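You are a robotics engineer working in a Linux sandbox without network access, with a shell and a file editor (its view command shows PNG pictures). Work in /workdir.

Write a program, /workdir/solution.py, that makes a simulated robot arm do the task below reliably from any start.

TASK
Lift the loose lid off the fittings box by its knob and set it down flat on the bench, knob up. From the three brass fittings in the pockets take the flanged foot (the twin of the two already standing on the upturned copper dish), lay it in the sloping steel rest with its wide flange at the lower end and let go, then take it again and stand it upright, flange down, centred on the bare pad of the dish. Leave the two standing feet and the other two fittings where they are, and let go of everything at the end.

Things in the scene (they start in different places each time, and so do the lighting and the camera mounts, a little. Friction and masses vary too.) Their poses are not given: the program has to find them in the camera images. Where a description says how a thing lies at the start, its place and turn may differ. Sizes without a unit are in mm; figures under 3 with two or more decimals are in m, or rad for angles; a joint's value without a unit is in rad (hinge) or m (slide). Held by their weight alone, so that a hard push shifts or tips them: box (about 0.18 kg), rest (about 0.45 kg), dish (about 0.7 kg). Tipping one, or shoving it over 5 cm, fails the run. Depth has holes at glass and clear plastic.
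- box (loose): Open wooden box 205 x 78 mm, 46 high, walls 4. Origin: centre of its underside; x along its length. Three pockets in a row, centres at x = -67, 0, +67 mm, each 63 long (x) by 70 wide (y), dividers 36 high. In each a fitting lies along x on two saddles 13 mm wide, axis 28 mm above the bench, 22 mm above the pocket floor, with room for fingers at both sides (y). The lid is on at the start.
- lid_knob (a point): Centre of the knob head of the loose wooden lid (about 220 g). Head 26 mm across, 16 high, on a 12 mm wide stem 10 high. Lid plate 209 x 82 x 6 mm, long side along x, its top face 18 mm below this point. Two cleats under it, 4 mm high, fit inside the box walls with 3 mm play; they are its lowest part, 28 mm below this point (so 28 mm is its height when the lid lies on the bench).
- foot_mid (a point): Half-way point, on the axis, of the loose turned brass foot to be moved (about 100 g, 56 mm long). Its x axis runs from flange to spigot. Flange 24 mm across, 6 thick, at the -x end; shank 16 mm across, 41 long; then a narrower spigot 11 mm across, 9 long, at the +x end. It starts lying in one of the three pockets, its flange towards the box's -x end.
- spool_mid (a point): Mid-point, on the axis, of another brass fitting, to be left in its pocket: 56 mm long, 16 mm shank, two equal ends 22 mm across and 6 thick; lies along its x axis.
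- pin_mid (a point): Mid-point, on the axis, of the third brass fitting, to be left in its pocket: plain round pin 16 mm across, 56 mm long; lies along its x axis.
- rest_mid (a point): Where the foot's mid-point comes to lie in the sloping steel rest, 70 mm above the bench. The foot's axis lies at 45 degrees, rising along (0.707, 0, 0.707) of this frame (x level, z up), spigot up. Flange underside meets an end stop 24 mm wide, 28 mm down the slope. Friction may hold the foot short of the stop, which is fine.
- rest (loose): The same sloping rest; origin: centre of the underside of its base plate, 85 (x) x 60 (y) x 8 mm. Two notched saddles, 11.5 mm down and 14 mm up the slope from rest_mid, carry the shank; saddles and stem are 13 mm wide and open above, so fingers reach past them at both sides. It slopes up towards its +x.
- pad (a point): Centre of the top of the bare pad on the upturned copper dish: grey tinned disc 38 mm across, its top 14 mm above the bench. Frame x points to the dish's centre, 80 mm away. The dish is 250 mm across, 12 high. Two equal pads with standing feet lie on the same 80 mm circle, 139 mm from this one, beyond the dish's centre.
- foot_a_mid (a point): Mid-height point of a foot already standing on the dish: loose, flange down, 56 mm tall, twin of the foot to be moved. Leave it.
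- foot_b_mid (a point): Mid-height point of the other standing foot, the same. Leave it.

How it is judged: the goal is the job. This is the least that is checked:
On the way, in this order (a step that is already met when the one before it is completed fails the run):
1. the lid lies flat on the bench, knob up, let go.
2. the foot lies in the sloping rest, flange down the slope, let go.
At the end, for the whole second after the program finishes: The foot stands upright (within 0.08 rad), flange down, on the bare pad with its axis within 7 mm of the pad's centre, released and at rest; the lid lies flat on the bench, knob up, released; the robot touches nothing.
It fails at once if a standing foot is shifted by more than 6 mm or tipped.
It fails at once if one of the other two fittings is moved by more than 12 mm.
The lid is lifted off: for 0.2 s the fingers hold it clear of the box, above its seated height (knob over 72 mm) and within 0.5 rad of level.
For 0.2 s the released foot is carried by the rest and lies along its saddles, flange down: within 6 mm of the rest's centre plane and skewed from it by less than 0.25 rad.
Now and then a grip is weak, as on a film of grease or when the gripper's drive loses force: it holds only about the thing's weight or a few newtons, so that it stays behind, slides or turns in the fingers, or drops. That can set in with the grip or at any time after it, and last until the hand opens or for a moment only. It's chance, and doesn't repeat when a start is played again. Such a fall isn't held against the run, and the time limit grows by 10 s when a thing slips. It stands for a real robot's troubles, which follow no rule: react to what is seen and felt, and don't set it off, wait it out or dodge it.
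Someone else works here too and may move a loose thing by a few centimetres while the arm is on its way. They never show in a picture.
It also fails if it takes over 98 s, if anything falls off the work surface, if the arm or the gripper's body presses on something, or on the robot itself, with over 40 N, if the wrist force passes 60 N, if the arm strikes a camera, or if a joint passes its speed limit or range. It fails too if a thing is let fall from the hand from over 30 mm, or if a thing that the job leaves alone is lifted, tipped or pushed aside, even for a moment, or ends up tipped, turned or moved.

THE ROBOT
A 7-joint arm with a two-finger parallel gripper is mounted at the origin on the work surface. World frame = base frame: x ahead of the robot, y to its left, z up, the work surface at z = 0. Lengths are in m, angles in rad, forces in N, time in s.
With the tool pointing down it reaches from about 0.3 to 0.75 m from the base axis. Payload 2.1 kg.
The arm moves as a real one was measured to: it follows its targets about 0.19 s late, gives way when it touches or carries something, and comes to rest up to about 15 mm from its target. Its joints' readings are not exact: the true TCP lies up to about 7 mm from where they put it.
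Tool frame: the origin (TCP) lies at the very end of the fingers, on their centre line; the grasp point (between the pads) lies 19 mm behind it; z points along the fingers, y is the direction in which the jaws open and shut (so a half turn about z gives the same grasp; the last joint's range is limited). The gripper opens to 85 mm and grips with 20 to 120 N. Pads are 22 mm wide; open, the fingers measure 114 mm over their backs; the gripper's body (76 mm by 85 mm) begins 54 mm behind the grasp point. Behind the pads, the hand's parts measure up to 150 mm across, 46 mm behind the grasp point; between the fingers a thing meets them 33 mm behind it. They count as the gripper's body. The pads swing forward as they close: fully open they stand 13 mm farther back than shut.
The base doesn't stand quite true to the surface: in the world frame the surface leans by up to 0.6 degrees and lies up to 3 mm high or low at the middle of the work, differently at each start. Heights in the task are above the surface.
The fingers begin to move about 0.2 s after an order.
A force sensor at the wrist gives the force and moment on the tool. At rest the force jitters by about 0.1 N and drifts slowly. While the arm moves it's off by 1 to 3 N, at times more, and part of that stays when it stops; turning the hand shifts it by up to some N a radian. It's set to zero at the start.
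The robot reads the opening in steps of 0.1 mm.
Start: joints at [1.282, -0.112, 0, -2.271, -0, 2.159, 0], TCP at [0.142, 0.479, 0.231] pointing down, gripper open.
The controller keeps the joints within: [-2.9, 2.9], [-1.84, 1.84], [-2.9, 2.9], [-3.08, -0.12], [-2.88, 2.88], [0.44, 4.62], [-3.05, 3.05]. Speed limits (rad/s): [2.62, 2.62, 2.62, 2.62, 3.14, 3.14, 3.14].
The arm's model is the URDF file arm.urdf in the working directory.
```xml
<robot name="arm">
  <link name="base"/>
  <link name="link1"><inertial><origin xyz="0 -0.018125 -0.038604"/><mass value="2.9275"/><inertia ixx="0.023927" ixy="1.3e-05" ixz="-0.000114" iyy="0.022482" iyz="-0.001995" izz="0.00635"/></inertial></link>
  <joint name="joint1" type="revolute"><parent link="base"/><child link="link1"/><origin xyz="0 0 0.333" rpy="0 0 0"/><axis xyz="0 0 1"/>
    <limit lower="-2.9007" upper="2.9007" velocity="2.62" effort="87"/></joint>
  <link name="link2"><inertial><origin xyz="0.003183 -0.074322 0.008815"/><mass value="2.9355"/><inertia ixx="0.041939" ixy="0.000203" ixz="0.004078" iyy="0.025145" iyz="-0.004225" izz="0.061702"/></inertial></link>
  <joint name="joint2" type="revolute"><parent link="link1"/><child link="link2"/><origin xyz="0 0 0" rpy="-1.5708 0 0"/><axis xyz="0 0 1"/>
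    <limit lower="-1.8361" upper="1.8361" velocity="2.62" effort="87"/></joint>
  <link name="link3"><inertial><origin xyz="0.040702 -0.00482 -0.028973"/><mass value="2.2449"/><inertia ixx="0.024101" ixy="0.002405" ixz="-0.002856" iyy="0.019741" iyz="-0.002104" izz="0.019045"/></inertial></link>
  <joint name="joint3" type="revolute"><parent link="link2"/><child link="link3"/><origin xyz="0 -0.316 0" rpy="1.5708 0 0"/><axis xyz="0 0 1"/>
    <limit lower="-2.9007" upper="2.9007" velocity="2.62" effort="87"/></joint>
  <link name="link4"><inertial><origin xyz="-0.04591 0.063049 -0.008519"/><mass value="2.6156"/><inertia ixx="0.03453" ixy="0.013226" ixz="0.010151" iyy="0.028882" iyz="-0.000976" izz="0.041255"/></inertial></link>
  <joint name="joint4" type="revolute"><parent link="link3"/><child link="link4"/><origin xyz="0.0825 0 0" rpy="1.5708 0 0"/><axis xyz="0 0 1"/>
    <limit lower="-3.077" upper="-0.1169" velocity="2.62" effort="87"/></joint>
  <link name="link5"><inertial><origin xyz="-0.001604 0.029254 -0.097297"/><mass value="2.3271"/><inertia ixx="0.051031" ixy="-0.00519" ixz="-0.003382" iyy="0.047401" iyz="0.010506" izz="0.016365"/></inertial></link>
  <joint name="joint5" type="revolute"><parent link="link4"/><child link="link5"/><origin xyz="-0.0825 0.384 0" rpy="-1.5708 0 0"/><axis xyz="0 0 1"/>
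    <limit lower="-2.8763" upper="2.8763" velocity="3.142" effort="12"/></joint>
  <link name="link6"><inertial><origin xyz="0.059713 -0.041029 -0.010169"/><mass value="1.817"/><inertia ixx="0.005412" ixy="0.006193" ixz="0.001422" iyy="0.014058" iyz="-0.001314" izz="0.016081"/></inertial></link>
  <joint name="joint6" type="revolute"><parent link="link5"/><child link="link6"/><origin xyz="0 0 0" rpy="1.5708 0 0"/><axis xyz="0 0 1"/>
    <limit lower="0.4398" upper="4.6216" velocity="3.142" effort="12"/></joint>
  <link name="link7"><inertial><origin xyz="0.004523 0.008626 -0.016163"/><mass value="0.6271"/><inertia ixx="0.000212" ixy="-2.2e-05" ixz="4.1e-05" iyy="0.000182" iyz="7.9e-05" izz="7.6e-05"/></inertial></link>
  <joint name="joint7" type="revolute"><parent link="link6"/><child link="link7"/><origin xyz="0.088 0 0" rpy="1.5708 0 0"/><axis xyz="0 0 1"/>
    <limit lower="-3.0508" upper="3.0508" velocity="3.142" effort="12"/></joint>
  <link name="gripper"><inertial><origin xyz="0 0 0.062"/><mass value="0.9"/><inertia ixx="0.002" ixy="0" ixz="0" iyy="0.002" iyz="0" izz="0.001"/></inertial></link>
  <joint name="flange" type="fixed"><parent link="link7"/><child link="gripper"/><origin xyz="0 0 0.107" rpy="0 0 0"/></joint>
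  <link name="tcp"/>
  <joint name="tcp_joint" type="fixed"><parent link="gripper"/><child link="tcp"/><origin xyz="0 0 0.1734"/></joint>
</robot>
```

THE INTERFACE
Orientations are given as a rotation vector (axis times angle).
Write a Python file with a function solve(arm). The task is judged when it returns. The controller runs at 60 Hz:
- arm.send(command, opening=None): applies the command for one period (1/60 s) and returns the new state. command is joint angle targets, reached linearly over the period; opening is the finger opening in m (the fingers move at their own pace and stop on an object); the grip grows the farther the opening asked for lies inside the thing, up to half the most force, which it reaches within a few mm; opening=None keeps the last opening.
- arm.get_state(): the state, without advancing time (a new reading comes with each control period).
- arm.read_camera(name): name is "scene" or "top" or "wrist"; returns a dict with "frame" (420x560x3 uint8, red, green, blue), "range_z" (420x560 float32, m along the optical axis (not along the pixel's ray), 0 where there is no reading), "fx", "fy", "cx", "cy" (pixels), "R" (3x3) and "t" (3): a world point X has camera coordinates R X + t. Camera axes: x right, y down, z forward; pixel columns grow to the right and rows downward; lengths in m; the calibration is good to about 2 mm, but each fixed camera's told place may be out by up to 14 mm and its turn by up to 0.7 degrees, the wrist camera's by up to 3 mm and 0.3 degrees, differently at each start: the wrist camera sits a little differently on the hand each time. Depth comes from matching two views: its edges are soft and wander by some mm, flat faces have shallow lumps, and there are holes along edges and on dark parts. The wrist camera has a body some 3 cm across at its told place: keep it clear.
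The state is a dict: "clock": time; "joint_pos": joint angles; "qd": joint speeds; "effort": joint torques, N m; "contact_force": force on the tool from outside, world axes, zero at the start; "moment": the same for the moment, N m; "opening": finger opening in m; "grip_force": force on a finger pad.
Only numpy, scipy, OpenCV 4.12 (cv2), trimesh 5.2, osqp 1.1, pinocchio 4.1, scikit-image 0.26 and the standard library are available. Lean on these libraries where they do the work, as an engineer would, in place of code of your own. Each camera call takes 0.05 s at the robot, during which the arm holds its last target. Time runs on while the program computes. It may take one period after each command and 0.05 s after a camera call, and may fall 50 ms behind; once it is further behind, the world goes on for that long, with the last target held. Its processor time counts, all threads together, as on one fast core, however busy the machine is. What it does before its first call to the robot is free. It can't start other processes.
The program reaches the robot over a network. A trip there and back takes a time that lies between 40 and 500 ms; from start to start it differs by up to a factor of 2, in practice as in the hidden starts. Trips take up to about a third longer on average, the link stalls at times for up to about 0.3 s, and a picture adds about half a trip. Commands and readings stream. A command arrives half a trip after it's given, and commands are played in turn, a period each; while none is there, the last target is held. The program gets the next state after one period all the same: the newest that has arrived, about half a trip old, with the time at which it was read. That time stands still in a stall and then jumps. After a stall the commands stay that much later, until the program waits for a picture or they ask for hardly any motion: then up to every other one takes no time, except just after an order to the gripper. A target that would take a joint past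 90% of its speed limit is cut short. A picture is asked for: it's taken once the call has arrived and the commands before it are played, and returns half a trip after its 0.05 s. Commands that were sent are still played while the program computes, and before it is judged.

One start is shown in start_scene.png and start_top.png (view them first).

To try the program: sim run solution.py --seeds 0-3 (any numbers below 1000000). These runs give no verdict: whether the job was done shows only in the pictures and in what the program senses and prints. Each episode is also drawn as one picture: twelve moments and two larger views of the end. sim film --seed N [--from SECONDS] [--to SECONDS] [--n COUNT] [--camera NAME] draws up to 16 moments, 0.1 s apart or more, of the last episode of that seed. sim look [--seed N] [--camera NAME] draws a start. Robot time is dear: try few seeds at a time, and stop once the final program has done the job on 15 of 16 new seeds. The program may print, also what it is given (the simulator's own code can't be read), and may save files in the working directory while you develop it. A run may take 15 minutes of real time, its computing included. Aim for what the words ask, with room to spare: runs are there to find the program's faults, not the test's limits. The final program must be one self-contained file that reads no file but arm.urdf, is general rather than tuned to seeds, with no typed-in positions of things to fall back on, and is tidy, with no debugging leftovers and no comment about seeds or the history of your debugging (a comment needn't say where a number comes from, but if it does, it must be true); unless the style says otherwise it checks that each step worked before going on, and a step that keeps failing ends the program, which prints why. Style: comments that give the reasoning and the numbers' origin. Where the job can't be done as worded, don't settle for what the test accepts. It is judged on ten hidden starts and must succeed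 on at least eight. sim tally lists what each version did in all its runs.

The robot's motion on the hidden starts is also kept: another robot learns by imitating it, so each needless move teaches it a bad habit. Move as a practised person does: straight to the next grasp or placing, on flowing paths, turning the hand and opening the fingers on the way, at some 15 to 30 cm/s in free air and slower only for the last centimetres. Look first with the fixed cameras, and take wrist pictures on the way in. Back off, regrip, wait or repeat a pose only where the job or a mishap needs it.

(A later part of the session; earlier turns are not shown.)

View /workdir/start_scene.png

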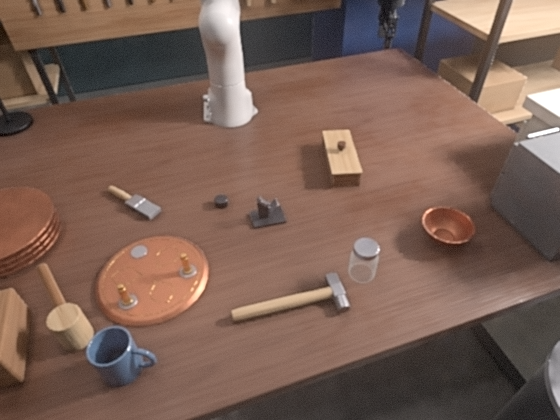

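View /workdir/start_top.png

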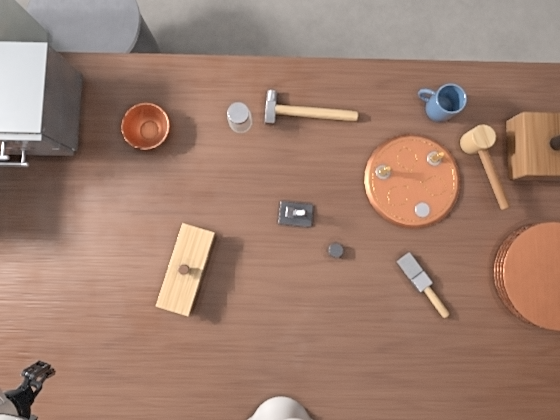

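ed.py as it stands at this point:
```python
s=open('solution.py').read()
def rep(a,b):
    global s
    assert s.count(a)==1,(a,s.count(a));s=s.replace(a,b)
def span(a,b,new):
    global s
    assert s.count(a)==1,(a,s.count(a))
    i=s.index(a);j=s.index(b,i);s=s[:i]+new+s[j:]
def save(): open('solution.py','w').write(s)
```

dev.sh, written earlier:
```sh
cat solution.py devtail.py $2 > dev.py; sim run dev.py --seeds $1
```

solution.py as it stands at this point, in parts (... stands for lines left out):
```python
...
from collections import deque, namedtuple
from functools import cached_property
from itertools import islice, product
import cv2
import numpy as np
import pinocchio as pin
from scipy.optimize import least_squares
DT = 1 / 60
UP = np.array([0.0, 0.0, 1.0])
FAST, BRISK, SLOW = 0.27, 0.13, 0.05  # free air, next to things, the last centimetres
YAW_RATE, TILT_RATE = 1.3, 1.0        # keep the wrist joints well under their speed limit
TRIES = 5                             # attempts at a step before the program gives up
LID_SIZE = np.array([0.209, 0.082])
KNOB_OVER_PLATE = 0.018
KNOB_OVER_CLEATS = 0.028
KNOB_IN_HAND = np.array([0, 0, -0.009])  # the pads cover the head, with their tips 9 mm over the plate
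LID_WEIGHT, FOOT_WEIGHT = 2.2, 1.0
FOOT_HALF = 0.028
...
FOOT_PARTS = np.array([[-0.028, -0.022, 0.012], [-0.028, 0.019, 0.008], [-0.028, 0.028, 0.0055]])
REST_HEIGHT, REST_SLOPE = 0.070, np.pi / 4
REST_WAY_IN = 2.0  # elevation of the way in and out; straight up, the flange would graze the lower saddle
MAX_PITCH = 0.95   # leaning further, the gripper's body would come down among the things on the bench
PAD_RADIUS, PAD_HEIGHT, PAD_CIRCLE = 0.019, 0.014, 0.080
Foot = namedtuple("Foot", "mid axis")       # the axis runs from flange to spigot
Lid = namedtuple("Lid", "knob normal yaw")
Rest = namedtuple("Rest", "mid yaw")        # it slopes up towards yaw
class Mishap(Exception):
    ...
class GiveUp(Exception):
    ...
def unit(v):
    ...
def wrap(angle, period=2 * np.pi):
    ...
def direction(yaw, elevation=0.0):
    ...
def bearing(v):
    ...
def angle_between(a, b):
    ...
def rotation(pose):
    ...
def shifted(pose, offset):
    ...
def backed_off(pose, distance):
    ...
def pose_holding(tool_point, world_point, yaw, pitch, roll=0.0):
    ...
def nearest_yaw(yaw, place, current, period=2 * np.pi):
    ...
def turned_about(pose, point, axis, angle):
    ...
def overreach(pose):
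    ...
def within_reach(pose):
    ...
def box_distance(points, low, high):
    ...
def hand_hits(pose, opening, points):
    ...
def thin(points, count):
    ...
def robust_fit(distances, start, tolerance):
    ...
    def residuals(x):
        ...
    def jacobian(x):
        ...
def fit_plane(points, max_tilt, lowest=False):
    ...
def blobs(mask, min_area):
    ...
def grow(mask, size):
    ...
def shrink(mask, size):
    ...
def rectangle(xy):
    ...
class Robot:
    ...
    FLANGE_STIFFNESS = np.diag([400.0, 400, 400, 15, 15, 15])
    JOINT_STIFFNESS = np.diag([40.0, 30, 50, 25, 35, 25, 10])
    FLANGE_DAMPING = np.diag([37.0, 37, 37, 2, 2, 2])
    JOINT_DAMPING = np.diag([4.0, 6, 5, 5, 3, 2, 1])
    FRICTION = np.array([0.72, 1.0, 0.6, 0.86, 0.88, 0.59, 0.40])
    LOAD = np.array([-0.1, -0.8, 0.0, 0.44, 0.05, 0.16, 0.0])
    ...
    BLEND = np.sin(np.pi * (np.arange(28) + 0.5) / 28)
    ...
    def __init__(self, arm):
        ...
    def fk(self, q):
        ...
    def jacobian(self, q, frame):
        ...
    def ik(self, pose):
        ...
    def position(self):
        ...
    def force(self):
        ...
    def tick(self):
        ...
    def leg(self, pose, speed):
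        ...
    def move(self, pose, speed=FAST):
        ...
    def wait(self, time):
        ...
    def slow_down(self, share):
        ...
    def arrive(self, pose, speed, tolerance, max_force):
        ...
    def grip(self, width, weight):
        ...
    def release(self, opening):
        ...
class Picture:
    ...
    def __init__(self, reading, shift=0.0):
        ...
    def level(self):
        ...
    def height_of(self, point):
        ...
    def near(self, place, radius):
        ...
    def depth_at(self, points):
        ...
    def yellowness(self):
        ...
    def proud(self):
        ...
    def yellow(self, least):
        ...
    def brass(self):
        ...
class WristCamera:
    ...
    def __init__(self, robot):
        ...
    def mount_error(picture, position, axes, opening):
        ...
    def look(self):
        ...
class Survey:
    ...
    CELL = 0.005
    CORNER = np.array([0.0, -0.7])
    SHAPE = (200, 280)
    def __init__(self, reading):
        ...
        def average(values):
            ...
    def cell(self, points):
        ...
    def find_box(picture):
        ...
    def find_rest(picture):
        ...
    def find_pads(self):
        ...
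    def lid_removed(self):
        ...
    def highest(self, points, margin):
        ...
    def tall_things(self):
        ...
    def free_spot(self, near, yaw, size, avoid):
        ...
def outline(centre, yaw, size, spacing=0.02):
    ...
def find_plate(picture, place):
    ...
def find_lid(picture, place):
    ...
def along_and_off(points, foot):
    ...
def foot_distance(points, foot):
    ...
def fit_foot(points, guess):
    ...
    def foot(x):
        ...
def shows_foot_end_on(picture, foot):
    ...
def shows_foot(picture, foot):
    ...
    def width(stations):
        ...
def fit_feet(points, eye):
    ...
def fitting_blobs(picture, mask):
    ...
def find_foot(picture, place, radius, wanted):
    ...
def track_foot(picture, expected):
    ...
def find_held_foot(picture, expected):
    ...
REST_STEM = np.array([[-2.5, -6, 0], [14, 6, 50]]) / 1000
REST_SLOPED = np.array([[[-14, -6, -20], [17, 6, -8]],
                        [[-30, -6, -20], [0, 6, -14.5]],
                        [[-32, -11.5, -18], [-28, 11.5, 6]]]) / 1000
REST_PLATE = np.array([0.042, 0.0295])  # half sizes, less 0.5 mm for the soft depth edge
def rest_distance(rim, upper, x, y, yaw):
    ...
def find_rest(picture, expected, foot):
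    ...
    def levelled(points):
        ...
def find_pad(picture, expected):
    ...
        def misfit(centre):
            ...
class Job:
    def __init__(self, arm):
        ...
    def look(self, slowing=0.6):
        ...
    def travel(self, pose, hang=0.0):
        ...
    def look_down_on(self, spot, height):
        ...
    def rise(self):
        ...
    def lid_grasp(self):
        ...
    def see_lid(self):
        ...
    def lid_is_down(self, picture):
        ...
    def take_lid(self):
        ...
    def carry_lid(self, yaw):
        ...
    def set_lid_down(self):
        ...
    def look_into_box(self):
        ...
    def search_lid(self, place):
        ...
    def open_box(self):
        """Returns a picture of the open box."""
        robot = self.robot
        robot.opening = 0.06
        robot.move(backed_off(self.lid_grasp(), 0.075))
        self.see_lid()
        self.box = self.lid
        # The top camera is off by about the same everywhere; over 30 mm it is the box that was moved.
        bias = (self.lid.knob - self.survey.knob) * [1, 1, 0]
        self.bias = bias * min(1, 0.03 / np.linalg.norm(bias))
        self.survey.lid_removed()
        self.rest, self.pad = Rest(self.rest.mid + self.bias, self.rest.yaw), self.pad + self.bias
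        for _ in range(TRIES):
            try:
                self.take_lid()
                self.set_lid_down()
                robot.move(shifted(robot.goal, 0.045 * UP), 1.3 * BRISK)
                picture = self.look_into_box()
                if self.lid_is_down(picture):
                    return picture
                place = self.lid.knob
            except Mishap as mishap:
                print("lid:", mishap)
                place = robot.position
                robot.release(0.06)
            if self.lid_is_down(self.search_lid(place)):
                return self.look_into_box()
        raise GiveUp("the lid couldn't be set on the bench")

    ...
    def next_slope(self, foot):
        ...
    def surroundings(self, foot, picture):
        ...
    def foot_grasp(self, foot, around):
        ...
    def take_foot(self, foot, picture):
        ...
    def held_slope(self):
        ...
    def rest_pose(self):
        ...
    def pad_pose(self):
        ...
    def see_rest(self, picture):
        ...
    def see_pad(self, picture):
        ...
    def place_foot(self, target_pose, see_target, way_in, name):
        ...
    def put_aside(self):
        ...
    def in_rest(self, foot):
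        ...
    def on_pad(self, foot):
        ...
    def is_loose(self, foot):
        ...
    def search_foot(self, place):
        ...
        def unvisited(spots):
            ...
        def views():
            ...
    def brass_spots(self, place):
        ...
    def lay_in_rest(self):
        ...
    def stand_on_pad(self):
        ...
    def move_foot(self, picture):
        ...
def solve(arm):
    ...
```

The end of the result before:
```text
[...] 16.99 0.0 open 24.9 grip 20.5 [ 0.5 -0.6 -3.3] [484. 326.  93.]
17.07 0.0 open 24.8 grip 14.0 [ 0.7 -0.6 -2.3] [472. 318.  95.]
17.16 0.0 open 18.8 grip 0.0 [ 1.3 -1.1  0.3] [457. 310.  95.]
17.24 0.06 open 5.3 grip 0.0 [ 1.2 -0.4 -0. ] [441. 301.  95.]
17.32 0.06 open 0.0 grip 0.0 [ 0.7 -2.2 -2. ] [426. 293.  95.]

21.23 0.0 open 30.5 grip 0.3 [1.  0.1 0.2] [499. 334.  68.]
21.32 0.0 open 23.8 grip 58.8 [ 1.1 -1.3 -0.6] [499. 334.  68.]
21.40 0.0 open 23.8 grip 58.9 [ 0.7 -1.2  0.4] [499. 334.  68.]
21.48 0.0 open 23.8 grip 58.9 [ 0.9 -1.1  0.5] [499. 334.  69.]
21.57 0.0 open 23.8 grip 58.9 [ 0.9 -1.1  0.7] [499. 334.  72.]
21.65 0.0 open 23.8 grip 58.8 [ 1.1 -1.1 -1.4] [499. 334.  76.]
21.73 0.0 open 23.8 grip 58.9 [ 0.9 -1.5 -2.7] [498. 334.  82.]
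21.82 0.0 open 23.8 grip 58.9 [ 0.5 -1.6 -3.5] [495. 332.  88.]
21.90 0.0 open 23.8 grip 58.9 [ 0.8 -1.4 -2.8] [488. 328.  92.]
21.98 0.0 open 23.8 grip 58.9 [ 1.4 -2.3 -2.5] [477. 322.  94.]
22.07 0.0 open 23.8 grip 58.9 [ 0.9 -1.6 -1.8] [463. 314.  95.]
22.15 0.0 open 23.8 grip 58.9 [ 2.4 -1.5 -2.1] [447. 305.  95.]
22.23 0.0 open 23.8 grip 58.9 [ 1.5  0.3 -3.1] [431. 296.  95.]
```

```bash
cd /workdir && md5sum solution.py && sim run solution.py --seeds 100-103 | tee final_a.txt
```

```text
e571aa56cf06b5aab9b33df1970c25f5  solution.py
seed 100: ran (31.82 s)
  peaks (forces smoothed over 0.04 s; joint_speed as a share of its limit): {'wrist_N': 4.45, 'joint_speed': 0.56}
  printed:
    done: the lid lies on the bench and the foot stands on the pad
seed 101: ran (25.46 s)
  peaks (forces smoothed over 0.04 s; joint_speed as a share of its limit): {'wrist_N': 5.3, 'joint_speed': 0.56}
  printed:
    done: the lid lies on the bench and the foot stands on the pad
seed 102: ran (27.6 s)
  peaks (forces smoothed over 0.04 s; joint_speed as a share of its limit): {'wrist_N': 4.3, 'joint_speed': 0.45}; upsets: ['rest was moved 26 mm at 2.7 s']
  printed:
    done: the lid lies on the bench and the foot stands on the pad
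seed 103: ran (28.33 s)
  peaks (forces smoothed over 0.04 s; joint_speed as a share of its limit): {'wrist_N': 4.6, 'joint_speed': 0.57}; upsets: ['rest was moved 18 mm at 6.5 s']
  printed:
    done: the lid lies on the bench and the foot stands on the pad
seed 100 drawn, picture: /workdir/pics/film_37_100.png
seed 101 drawn, picture: /workdir/pics/film_37_101.png
seed 102 drawn, picture: /workdir/pics/film_37_102.png
seed 103 drawn, picture: /workdir/pics/film_37_103.png
4 run
```

```bash
cd /workdir && cat > ends.py <<'EOF'
import sys,cv2,numpy as np,glob,os
rows=[]
for s in sys.argv[1:]:
    f=max(glob.glob(f'pics/film_*_{s}.png'),key=os.path.getmtime);im=cv2.imread(f)
    r=np.hstack([np.vstack([im[450:675,0:300],im[450:675,300:600]]),im[675:]]);cv2.putText(r,s,(5,440),0,1,(0,255,255),2);rows.append(r)
cv2.imwrite('m.png',np.vstack(rows))
EOF
python3 ends.py 100 101 102 103; sim tally | tail -8
```

View /workdir/m.png

```text
version 13, dev16.py: 1 runs, on seeds 16; peak wrist force 6 N, highest fall 30 mm, largest shift of a thing to be left alone 17 mm
version 14, dev19.py: 1 runs, on seeds 19; peak wrist force 5 N, highest fall 74 mm, largest shift of a thing to be left alone 0 mm
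version 15, dev16.py: 1 runs, on seeds 16; peak wrist force 5 N, highest fall 1 mm, largest shift of a thing to be left alone 2 mm
version 16, dev20.py: 1 runs, on seeds 20; peak wrist force 5 N, highest fall 56 mm, largest shift of a thing to be left alone 1 mm
version 17, dev19.py: 1 runs, on seeds 19; peak wrist force 5 N, highest fall 6 mm, largest shift of a thing to be left alone 0 mm
version 18, dev21.py: 1 runs, on seeds 21; peak wrist force 5 N, highest fall 12 mm, largest shift of a thing to be left alone 0 mm
version 19, dev19.py: 1 runs, on seeds 19; peak wrist force 5 N, highest fall 9 mm, largest shift of a thing to be left alone 1 mm
version 20, solution.py as it stands: 4 runs, on seeds 100-103; peak wrist force 5 N, highest fall 1 mm, largest shift of a thing to be left alone 2 mm
```

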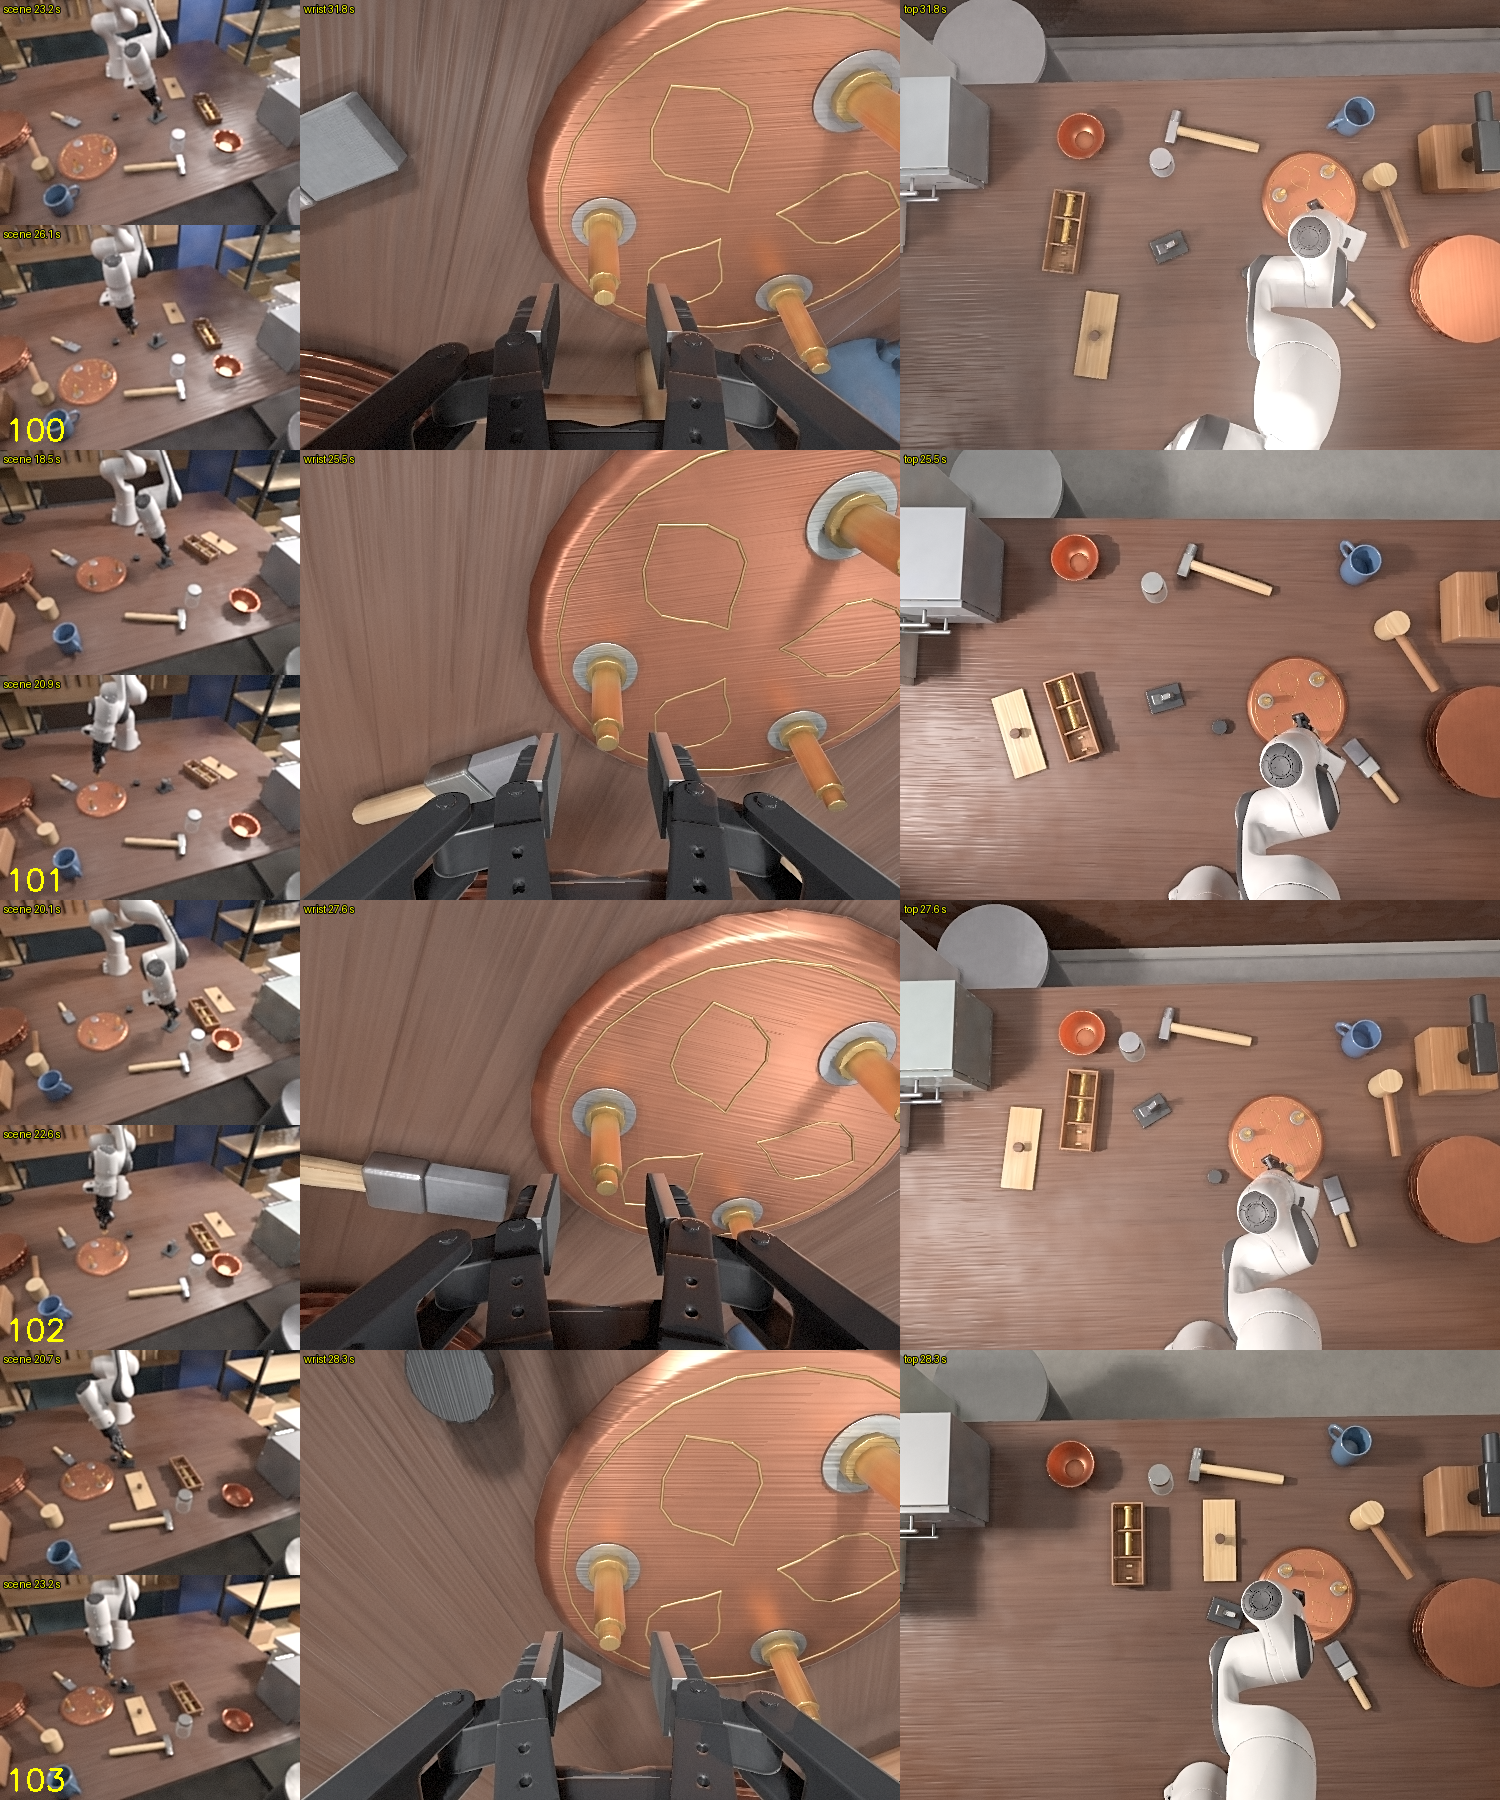

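```bash
cd /workdir && sim run solution.py --seeds 104-107 | tee final_b.txt; python3 ends.py 104 105 106 107; sim tally | tail -1; sim film --seed 100 --from 2 --to 26 --n 16 --camera wrist
```

View /workdir/m.png

```text
seed 104: ran (35.23 s)
  peaks (forces smoothed over 0.04 s; joint_speed as a share of its limit): {'wrist_N': 5.16, 'joint_speed': 0.44}
  printed:
    lid: it slipped out of the fingers
    foot: it slipped out of the fingers
    done: the lid lies on the bench and the foot stands on the pad
seed 105: ran (27.18 s)
  peaks (forces smoothed over 0.04 s; joint_speed as a share of its limit): {'wrist_N': 4.61, 'joint_speed': 0.39}; upsets: ['rest was moved 29 mm at 14.6 s']
  printed:
    done: the lid lies on the bench and the foot stands on the pad
seed 106: ran (27.47 s)
  peaks (forces smoothed over 0.04 s; joint_speed as a share of its limit): {'wrist_N': 4.66, 'joint_speed': 0.46}
  printed:
    done: the lid lies on the bench and the foot stands on the pad
seed 107: ran (26.02 s)
  peaks (forces smoothed over 0.04 s; joint_speed as a share of its limit): {'wrist_N': 4.93, 'joint_speed': 0.46}
  printed:
    done: the lid lies on the bench and the foot stands on the pad
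seed 104 drawn, picture: /workdir/pics/film_41_104.png
seed 105 drawn, picture: /workdir/pics/film_41_105.png
seed 106 drawn, picture: /workdir/pics/film_41_106.png
seed 107 drawn, picture: /workdir/pics/film_41_107.png
4 run
version 20, solution.py as it stands: 8 runs, on seeds 100-107; peak wrist force 5 N, highest fall 1 mm, largest shift of a thing to be left alone 2 mm
picture: /workdir/pics/part_0_100.png
```

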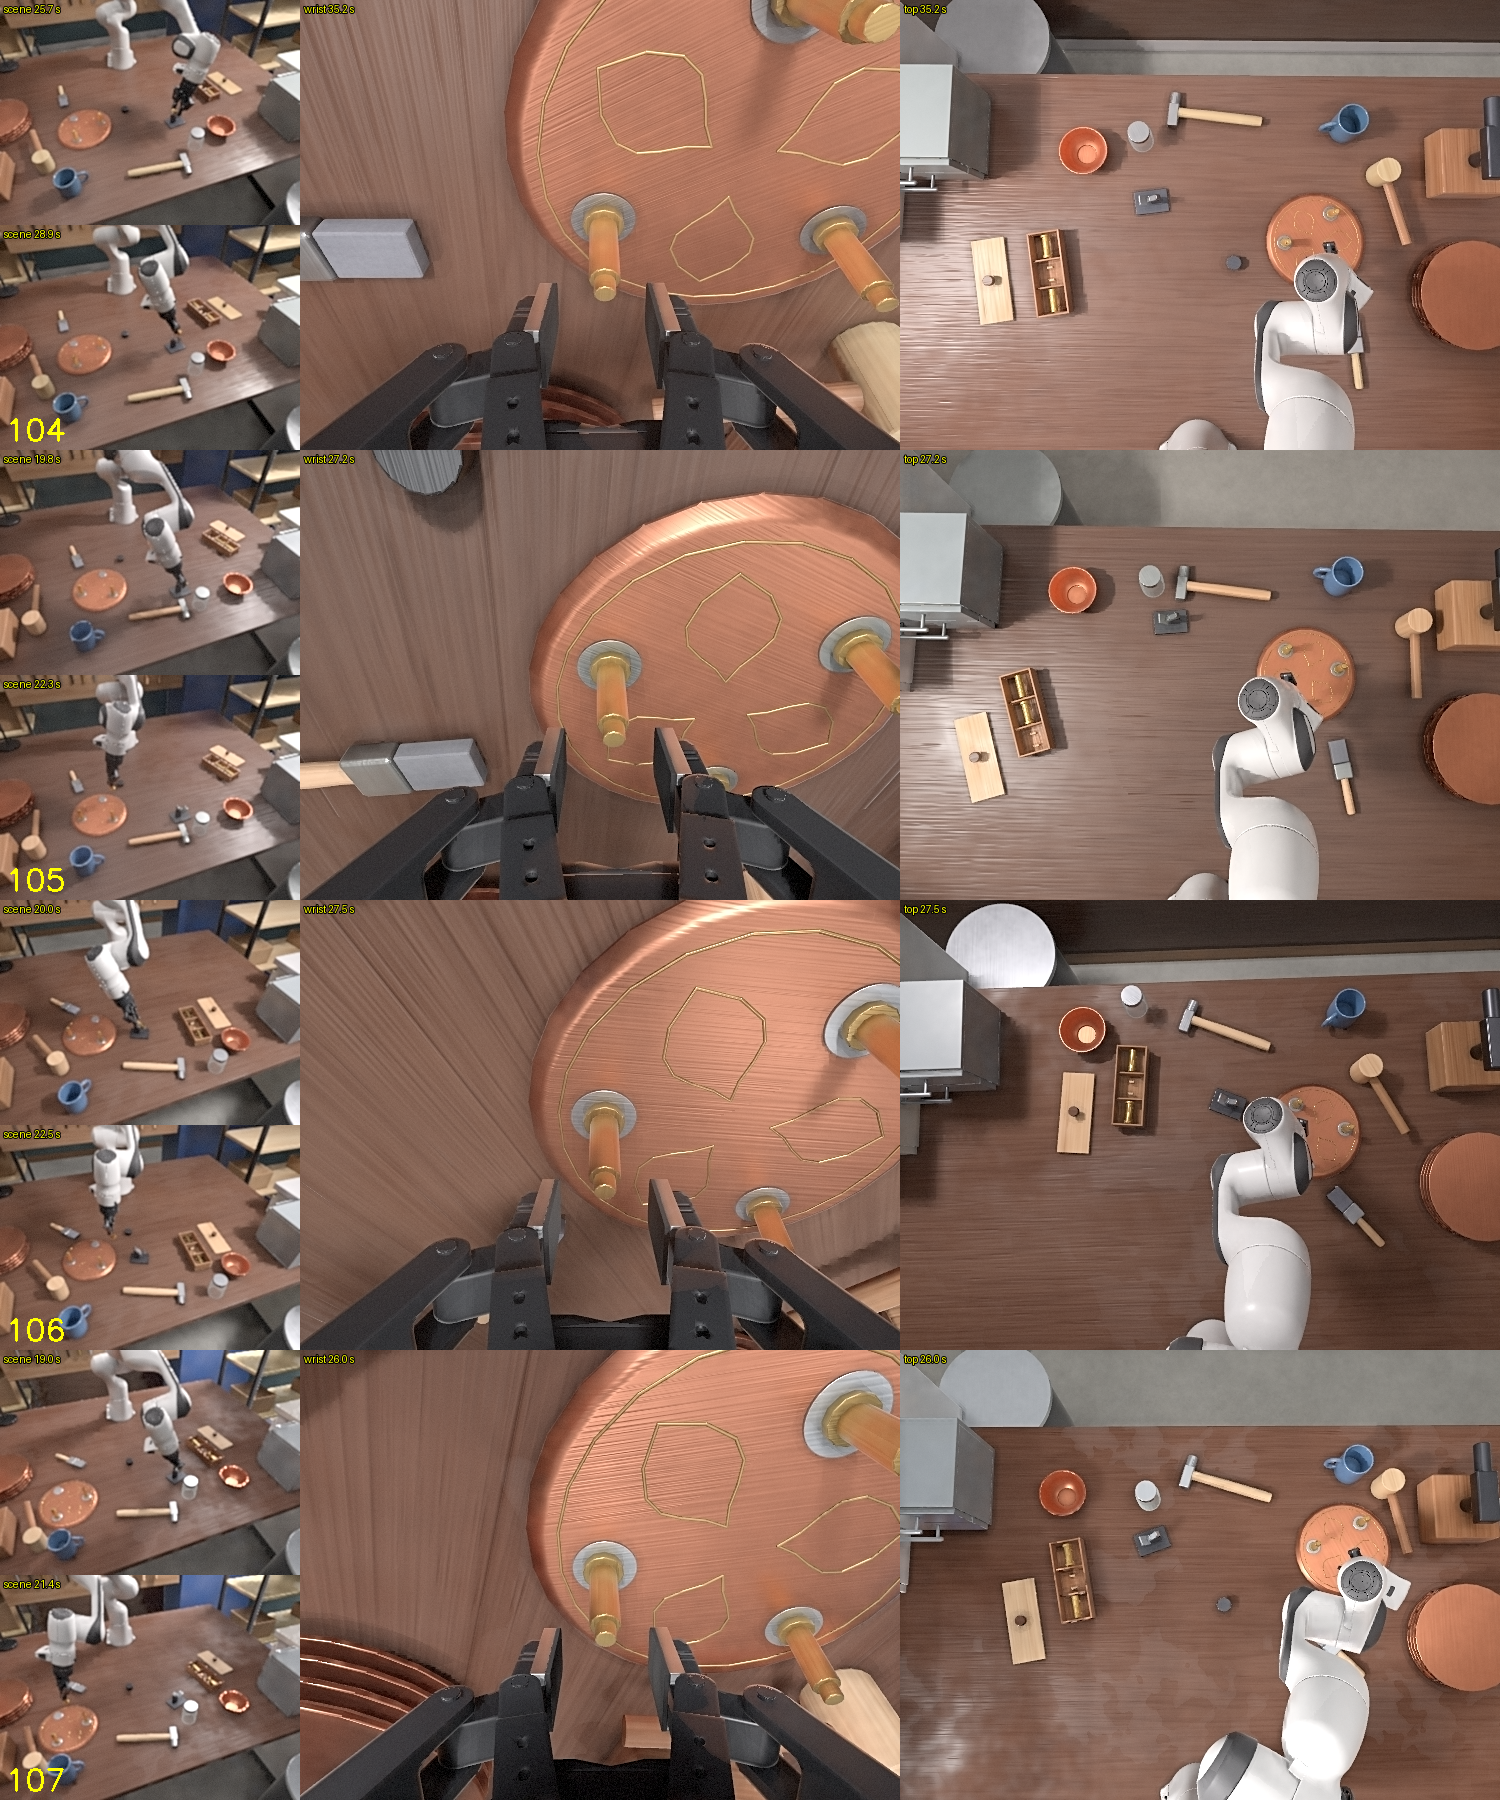

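View /workdir/pics/part_0_100.png

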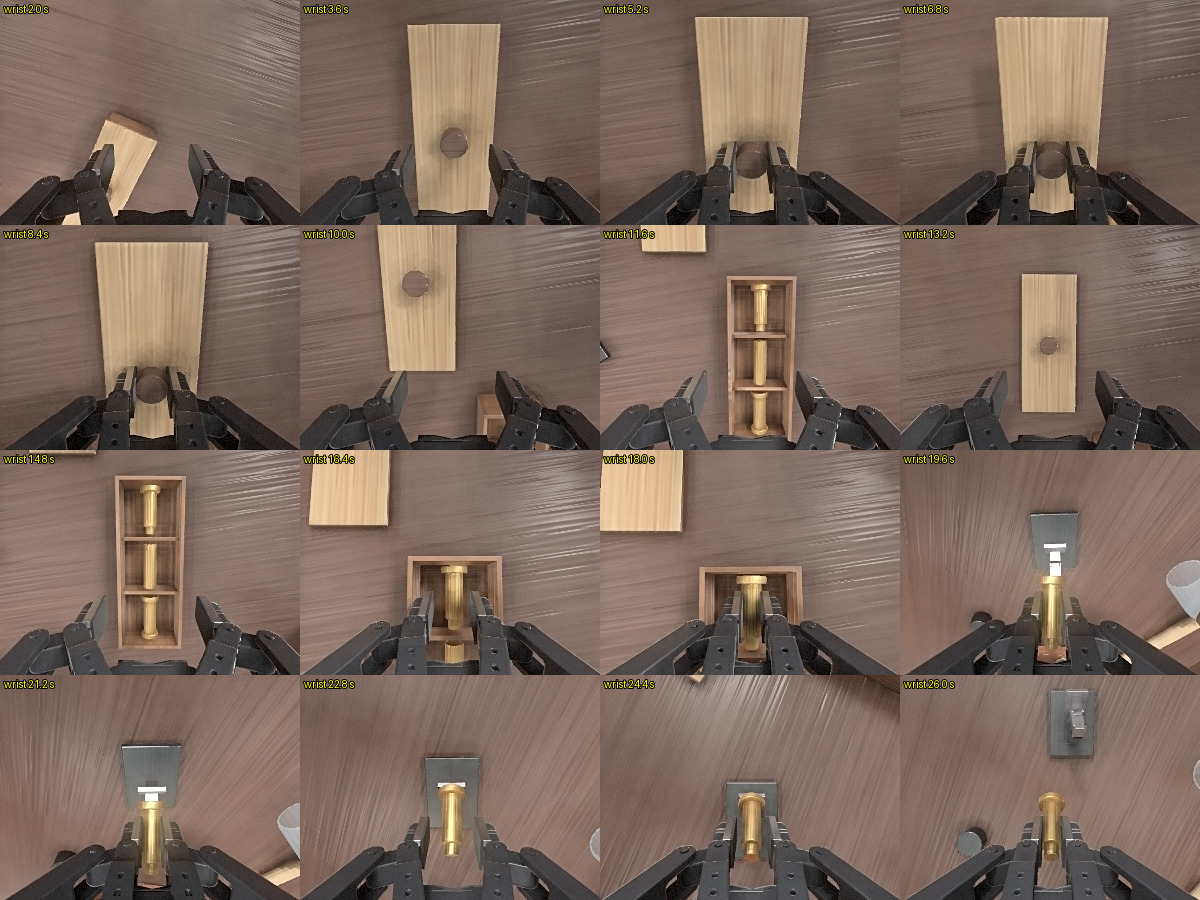

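```bash
cd /workdir && sim film --seed 103 --from 8 --to 27 --n 16 --camera wrist; sim film --seed 106 --from 8 --to 27 --n 16 --camera wrist; sim film --seed 104 --from 4 --to 28 --n 16 --camera wrist;  sim film --seed 102 --from 8 --to 27 --n 16 --camera wrist; ls -t pics/part* | head -4; python3 -c "
import cv2,glob,os,numpy as np
f=sorted(glob.glob('pics/part*'),key=os.path.getmtime)[-4:];i=[cv2.imread(x) for x in f]
cv2.imwrite('m.png',np.vstack(i[:2]));cv2.imwrite('m2.png',np.vstack(i[2:]))"
```

View /workdir/m.png

View /workdir/m2.png

```text
picture: /workdir/pics/part_1_103.png
picture: /workdir/pics/part_2_106.png
picture: /workdir/pics/part_3_104.png
picture: /workdir/pics/part_4_102.png
pics/part_4_102.png
pics/part_3_104.png
pics/part_2_106.png
pics/part_1_103.png
```

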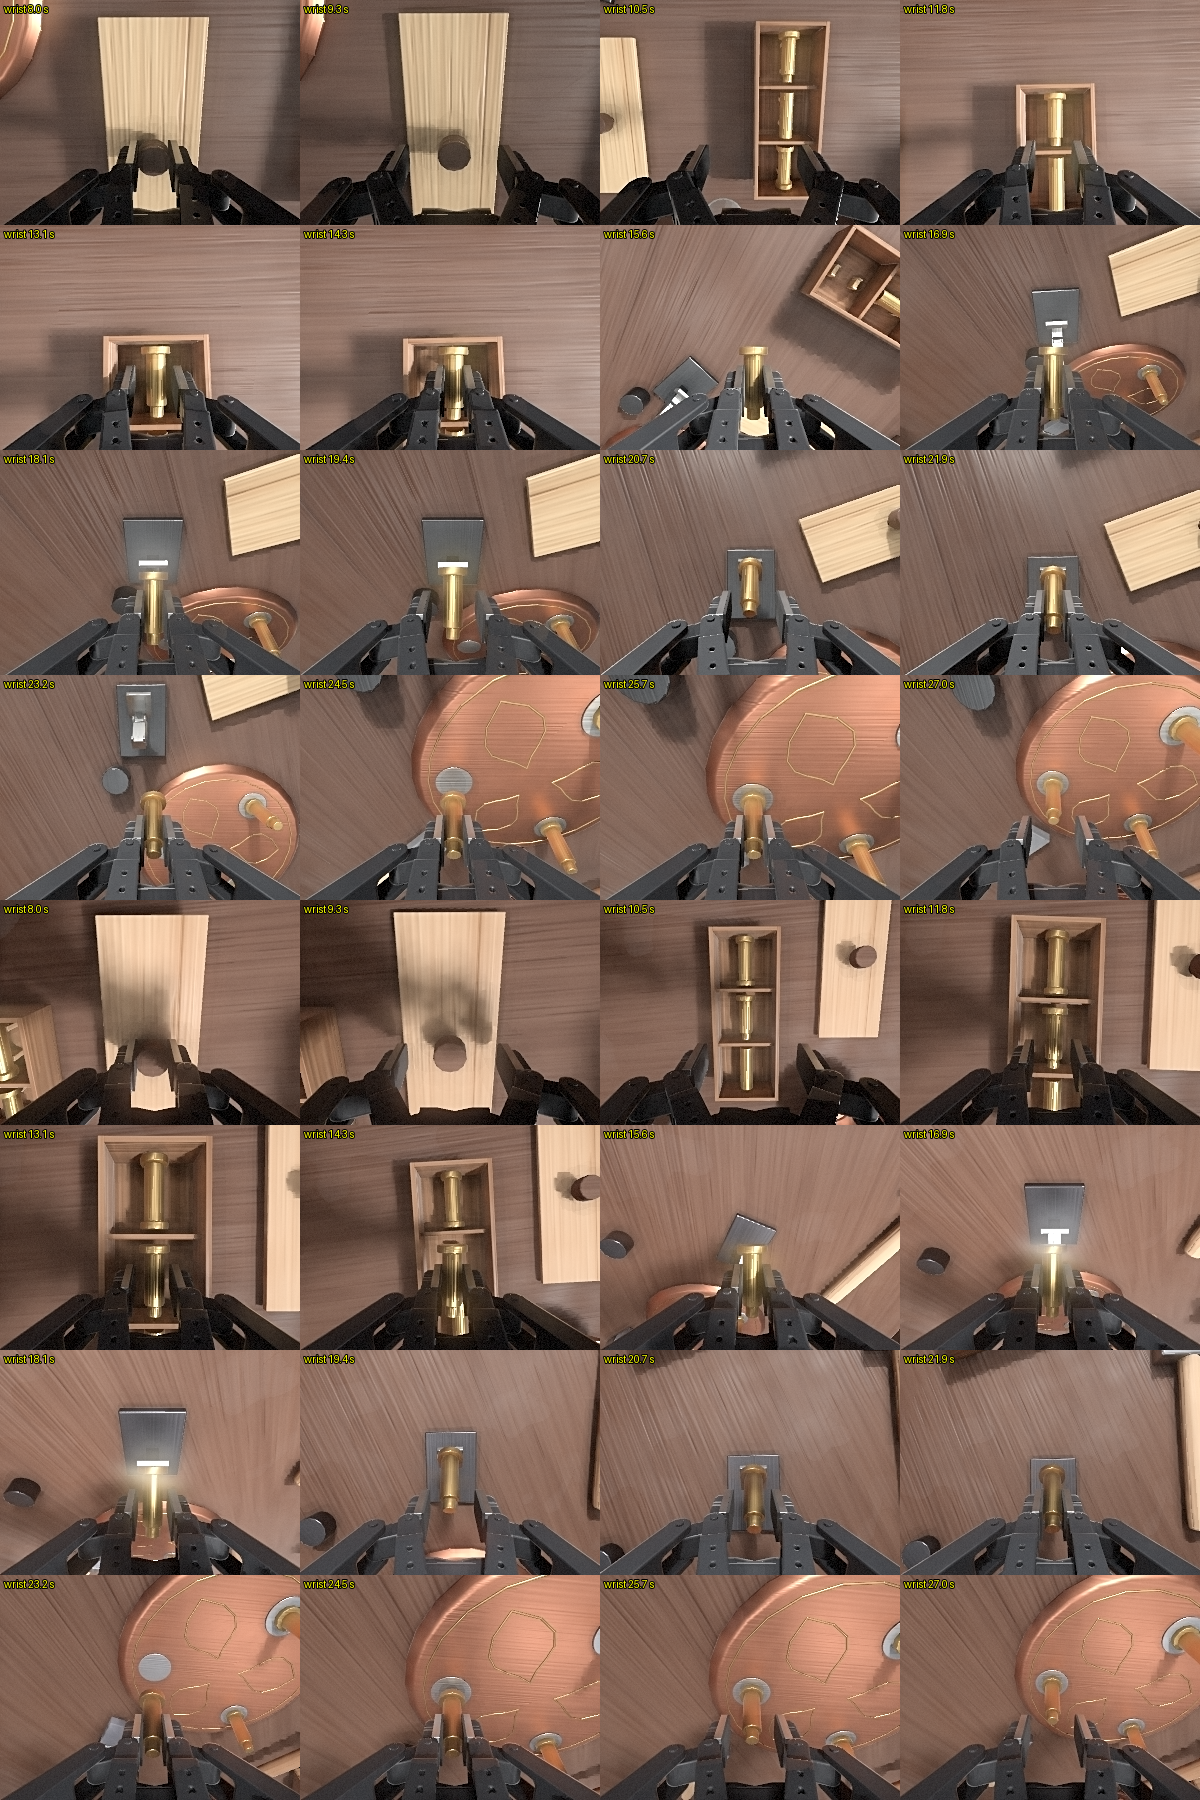

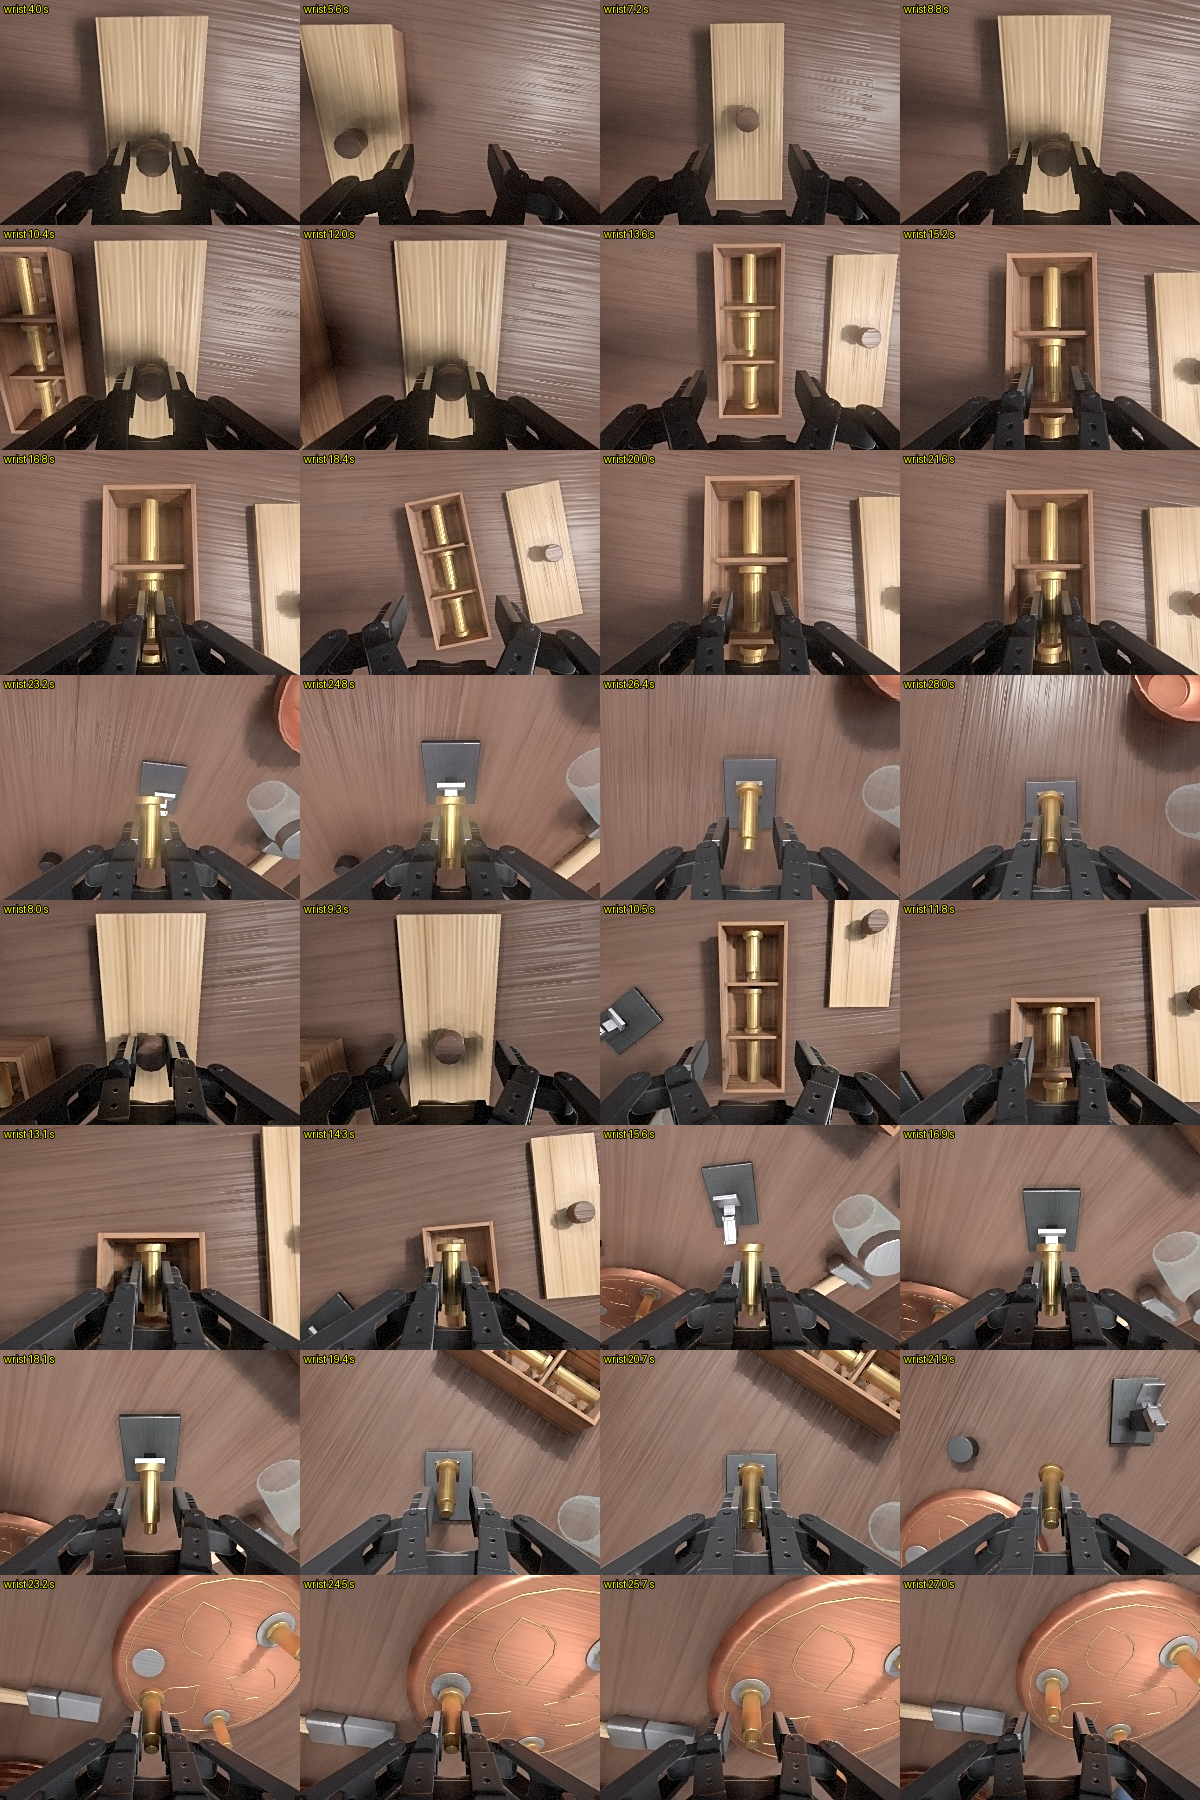

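```bash
cd /workdir && cat > e_far.py <<'EOF'
from ed import *
rep('''                picture = self.look_into_box()
                if self.lid_is_down(picture):
                    return picture
                place = self.lid.knob
''','''                place = self.lid.knob
                # A lid beside the box shows in the picture of the box. One farther off is checked on the way up.
                if np.linalg.norm((place - self.box.knob)[:2]) < 0.17:
                    picture = self.look_into_box()
                    if self.lid_is_down(picture):
                        return picture
                elif self.lid_is_down(self.look()):
                    return self.look_into_box()
''')
save()
EOF
python3 e_far.py; sh dev.sh 100 > out.txt; cut -c1-140 out.txt
```

```text
seed 100: ran (28.89 s, 0.13 s of it while the program computed)
  peaks (forces smoothed over 0.04 s; joint_speed as a share of its limit): {'wrist_N': 4.4, 'joint_speed': 0.55}
  printed:
    survey ([537.8 311.9 70.0] 2.993 ([489.9 53.0 70.0] -1.262) [540.0 -344.4 14.0]) shift [-1.8 -1.4 0.6]
    id 537_311
    2.4 p2 find_lid ([546.8 331.1 73.4] [-0.009 0.006 1.000] 3.016)
    3.2 p3 find_lid ([546.4 330.8 73.0] [-0.009 0.006 1.000] 3.016)
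    4.5    arrive 1.23s err [-0.8 -1.6 2.7] open 60.0 grip 0 pitch 0.00 True
    5.1    grip 0.63s err [-0.1 -1.1 -1.0] open 23.8 grip 60 pitch 0.00 None
    8.6    arrive 1.00s err [-0.3 -0.1 3.0] open 23.8 grip 59 pitch -0.00 True
    9.0    release 0.38s err [0.5 0.7 1.0] open 32.1 grip 0 pitch -0.00 None
    11.3 p6 find_foot ([480.4 337.9 29.2] [0.993 -0.119 0.003])
    12.5 p7 track_foot ([479.9 339.2 29.6] [0.992 -0.127 0.009])
    13.8    arrive 1.33s err [1.5 -1.5 2.4] open 30.0 grip 0 pitch -0.39 True
    14.3    grip 0.50s err [0.6 -0.5 -0.7] open 13.6 grip 59 pitch -0.39 None
    16.4 p8 find_held_foot ([3.8 0.0 -8.7] [0.919 0.000 -0.395])
    16.4 p8 find_rest ([506.0 72.3 73.0] -1.174)
    17.4 p9 find_held_foot ([4.1 -0.1 -8.7] [0.921 0.000 -0.390])
    17.4 p9 find_rest ([505.3 73.1 72.9] -1.170)
    18.5    arrive 1.15s err [-1.2 0.4 2.9] open 13.6 grip 59 pitch 0.38 True
    18.9    release 0.38s err [0.3 -0.2 0.0] open 21.9 grip 0 pitch 0.38 None
    20.0 p10 track_foot ([503.6 70.8 71.4] [0.268 -0.643 0.717])
    20.0 p10 find_rest ([503.7 70.9 72.0] -1.166)
    21.1    arrive 1.12s err [0.1 -1.3 2.4] open 30.0 grip 0 pitch -0.39 True
    21.6    grip 0.49s err [-0.1 -0.5 -0.5] open 13.9 grip 59 pitch -0.39 None
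    23.9 p11 find_held_foot ([-3.2 -0.0 -4.9] [0.378 -0.000 -0.926])
    23.9 p11 find_pad [550.4 -331.9 17.6]
    24.8 p12 find_held_foot ([-3.3 0.1 -4.9] [0.379 -0.000 -0.926])
    24.8 p12 find_pad [548.9 -328.3 17.4]
    26.0    arrive 1.20s err [-0.3 -0.0 2.8] open 13.9 grip 58 pitch 0.39 True
    26.3    release 0.38s err [-0.2 0.5 0.8] open 23.5 grip 0 pitch 0.39 None
    27.0 p13 find_pad [550.2 -329.5 17.4]
    27.0 p13 track_foot ([548.8 -327.5 45.2] [0.007 0.005 1.000])
    done: the lid lies on the bench and the foot stands on the pad
seed 100 drawn, picture: /workdir/pics/film_42_100.png
1 run
```

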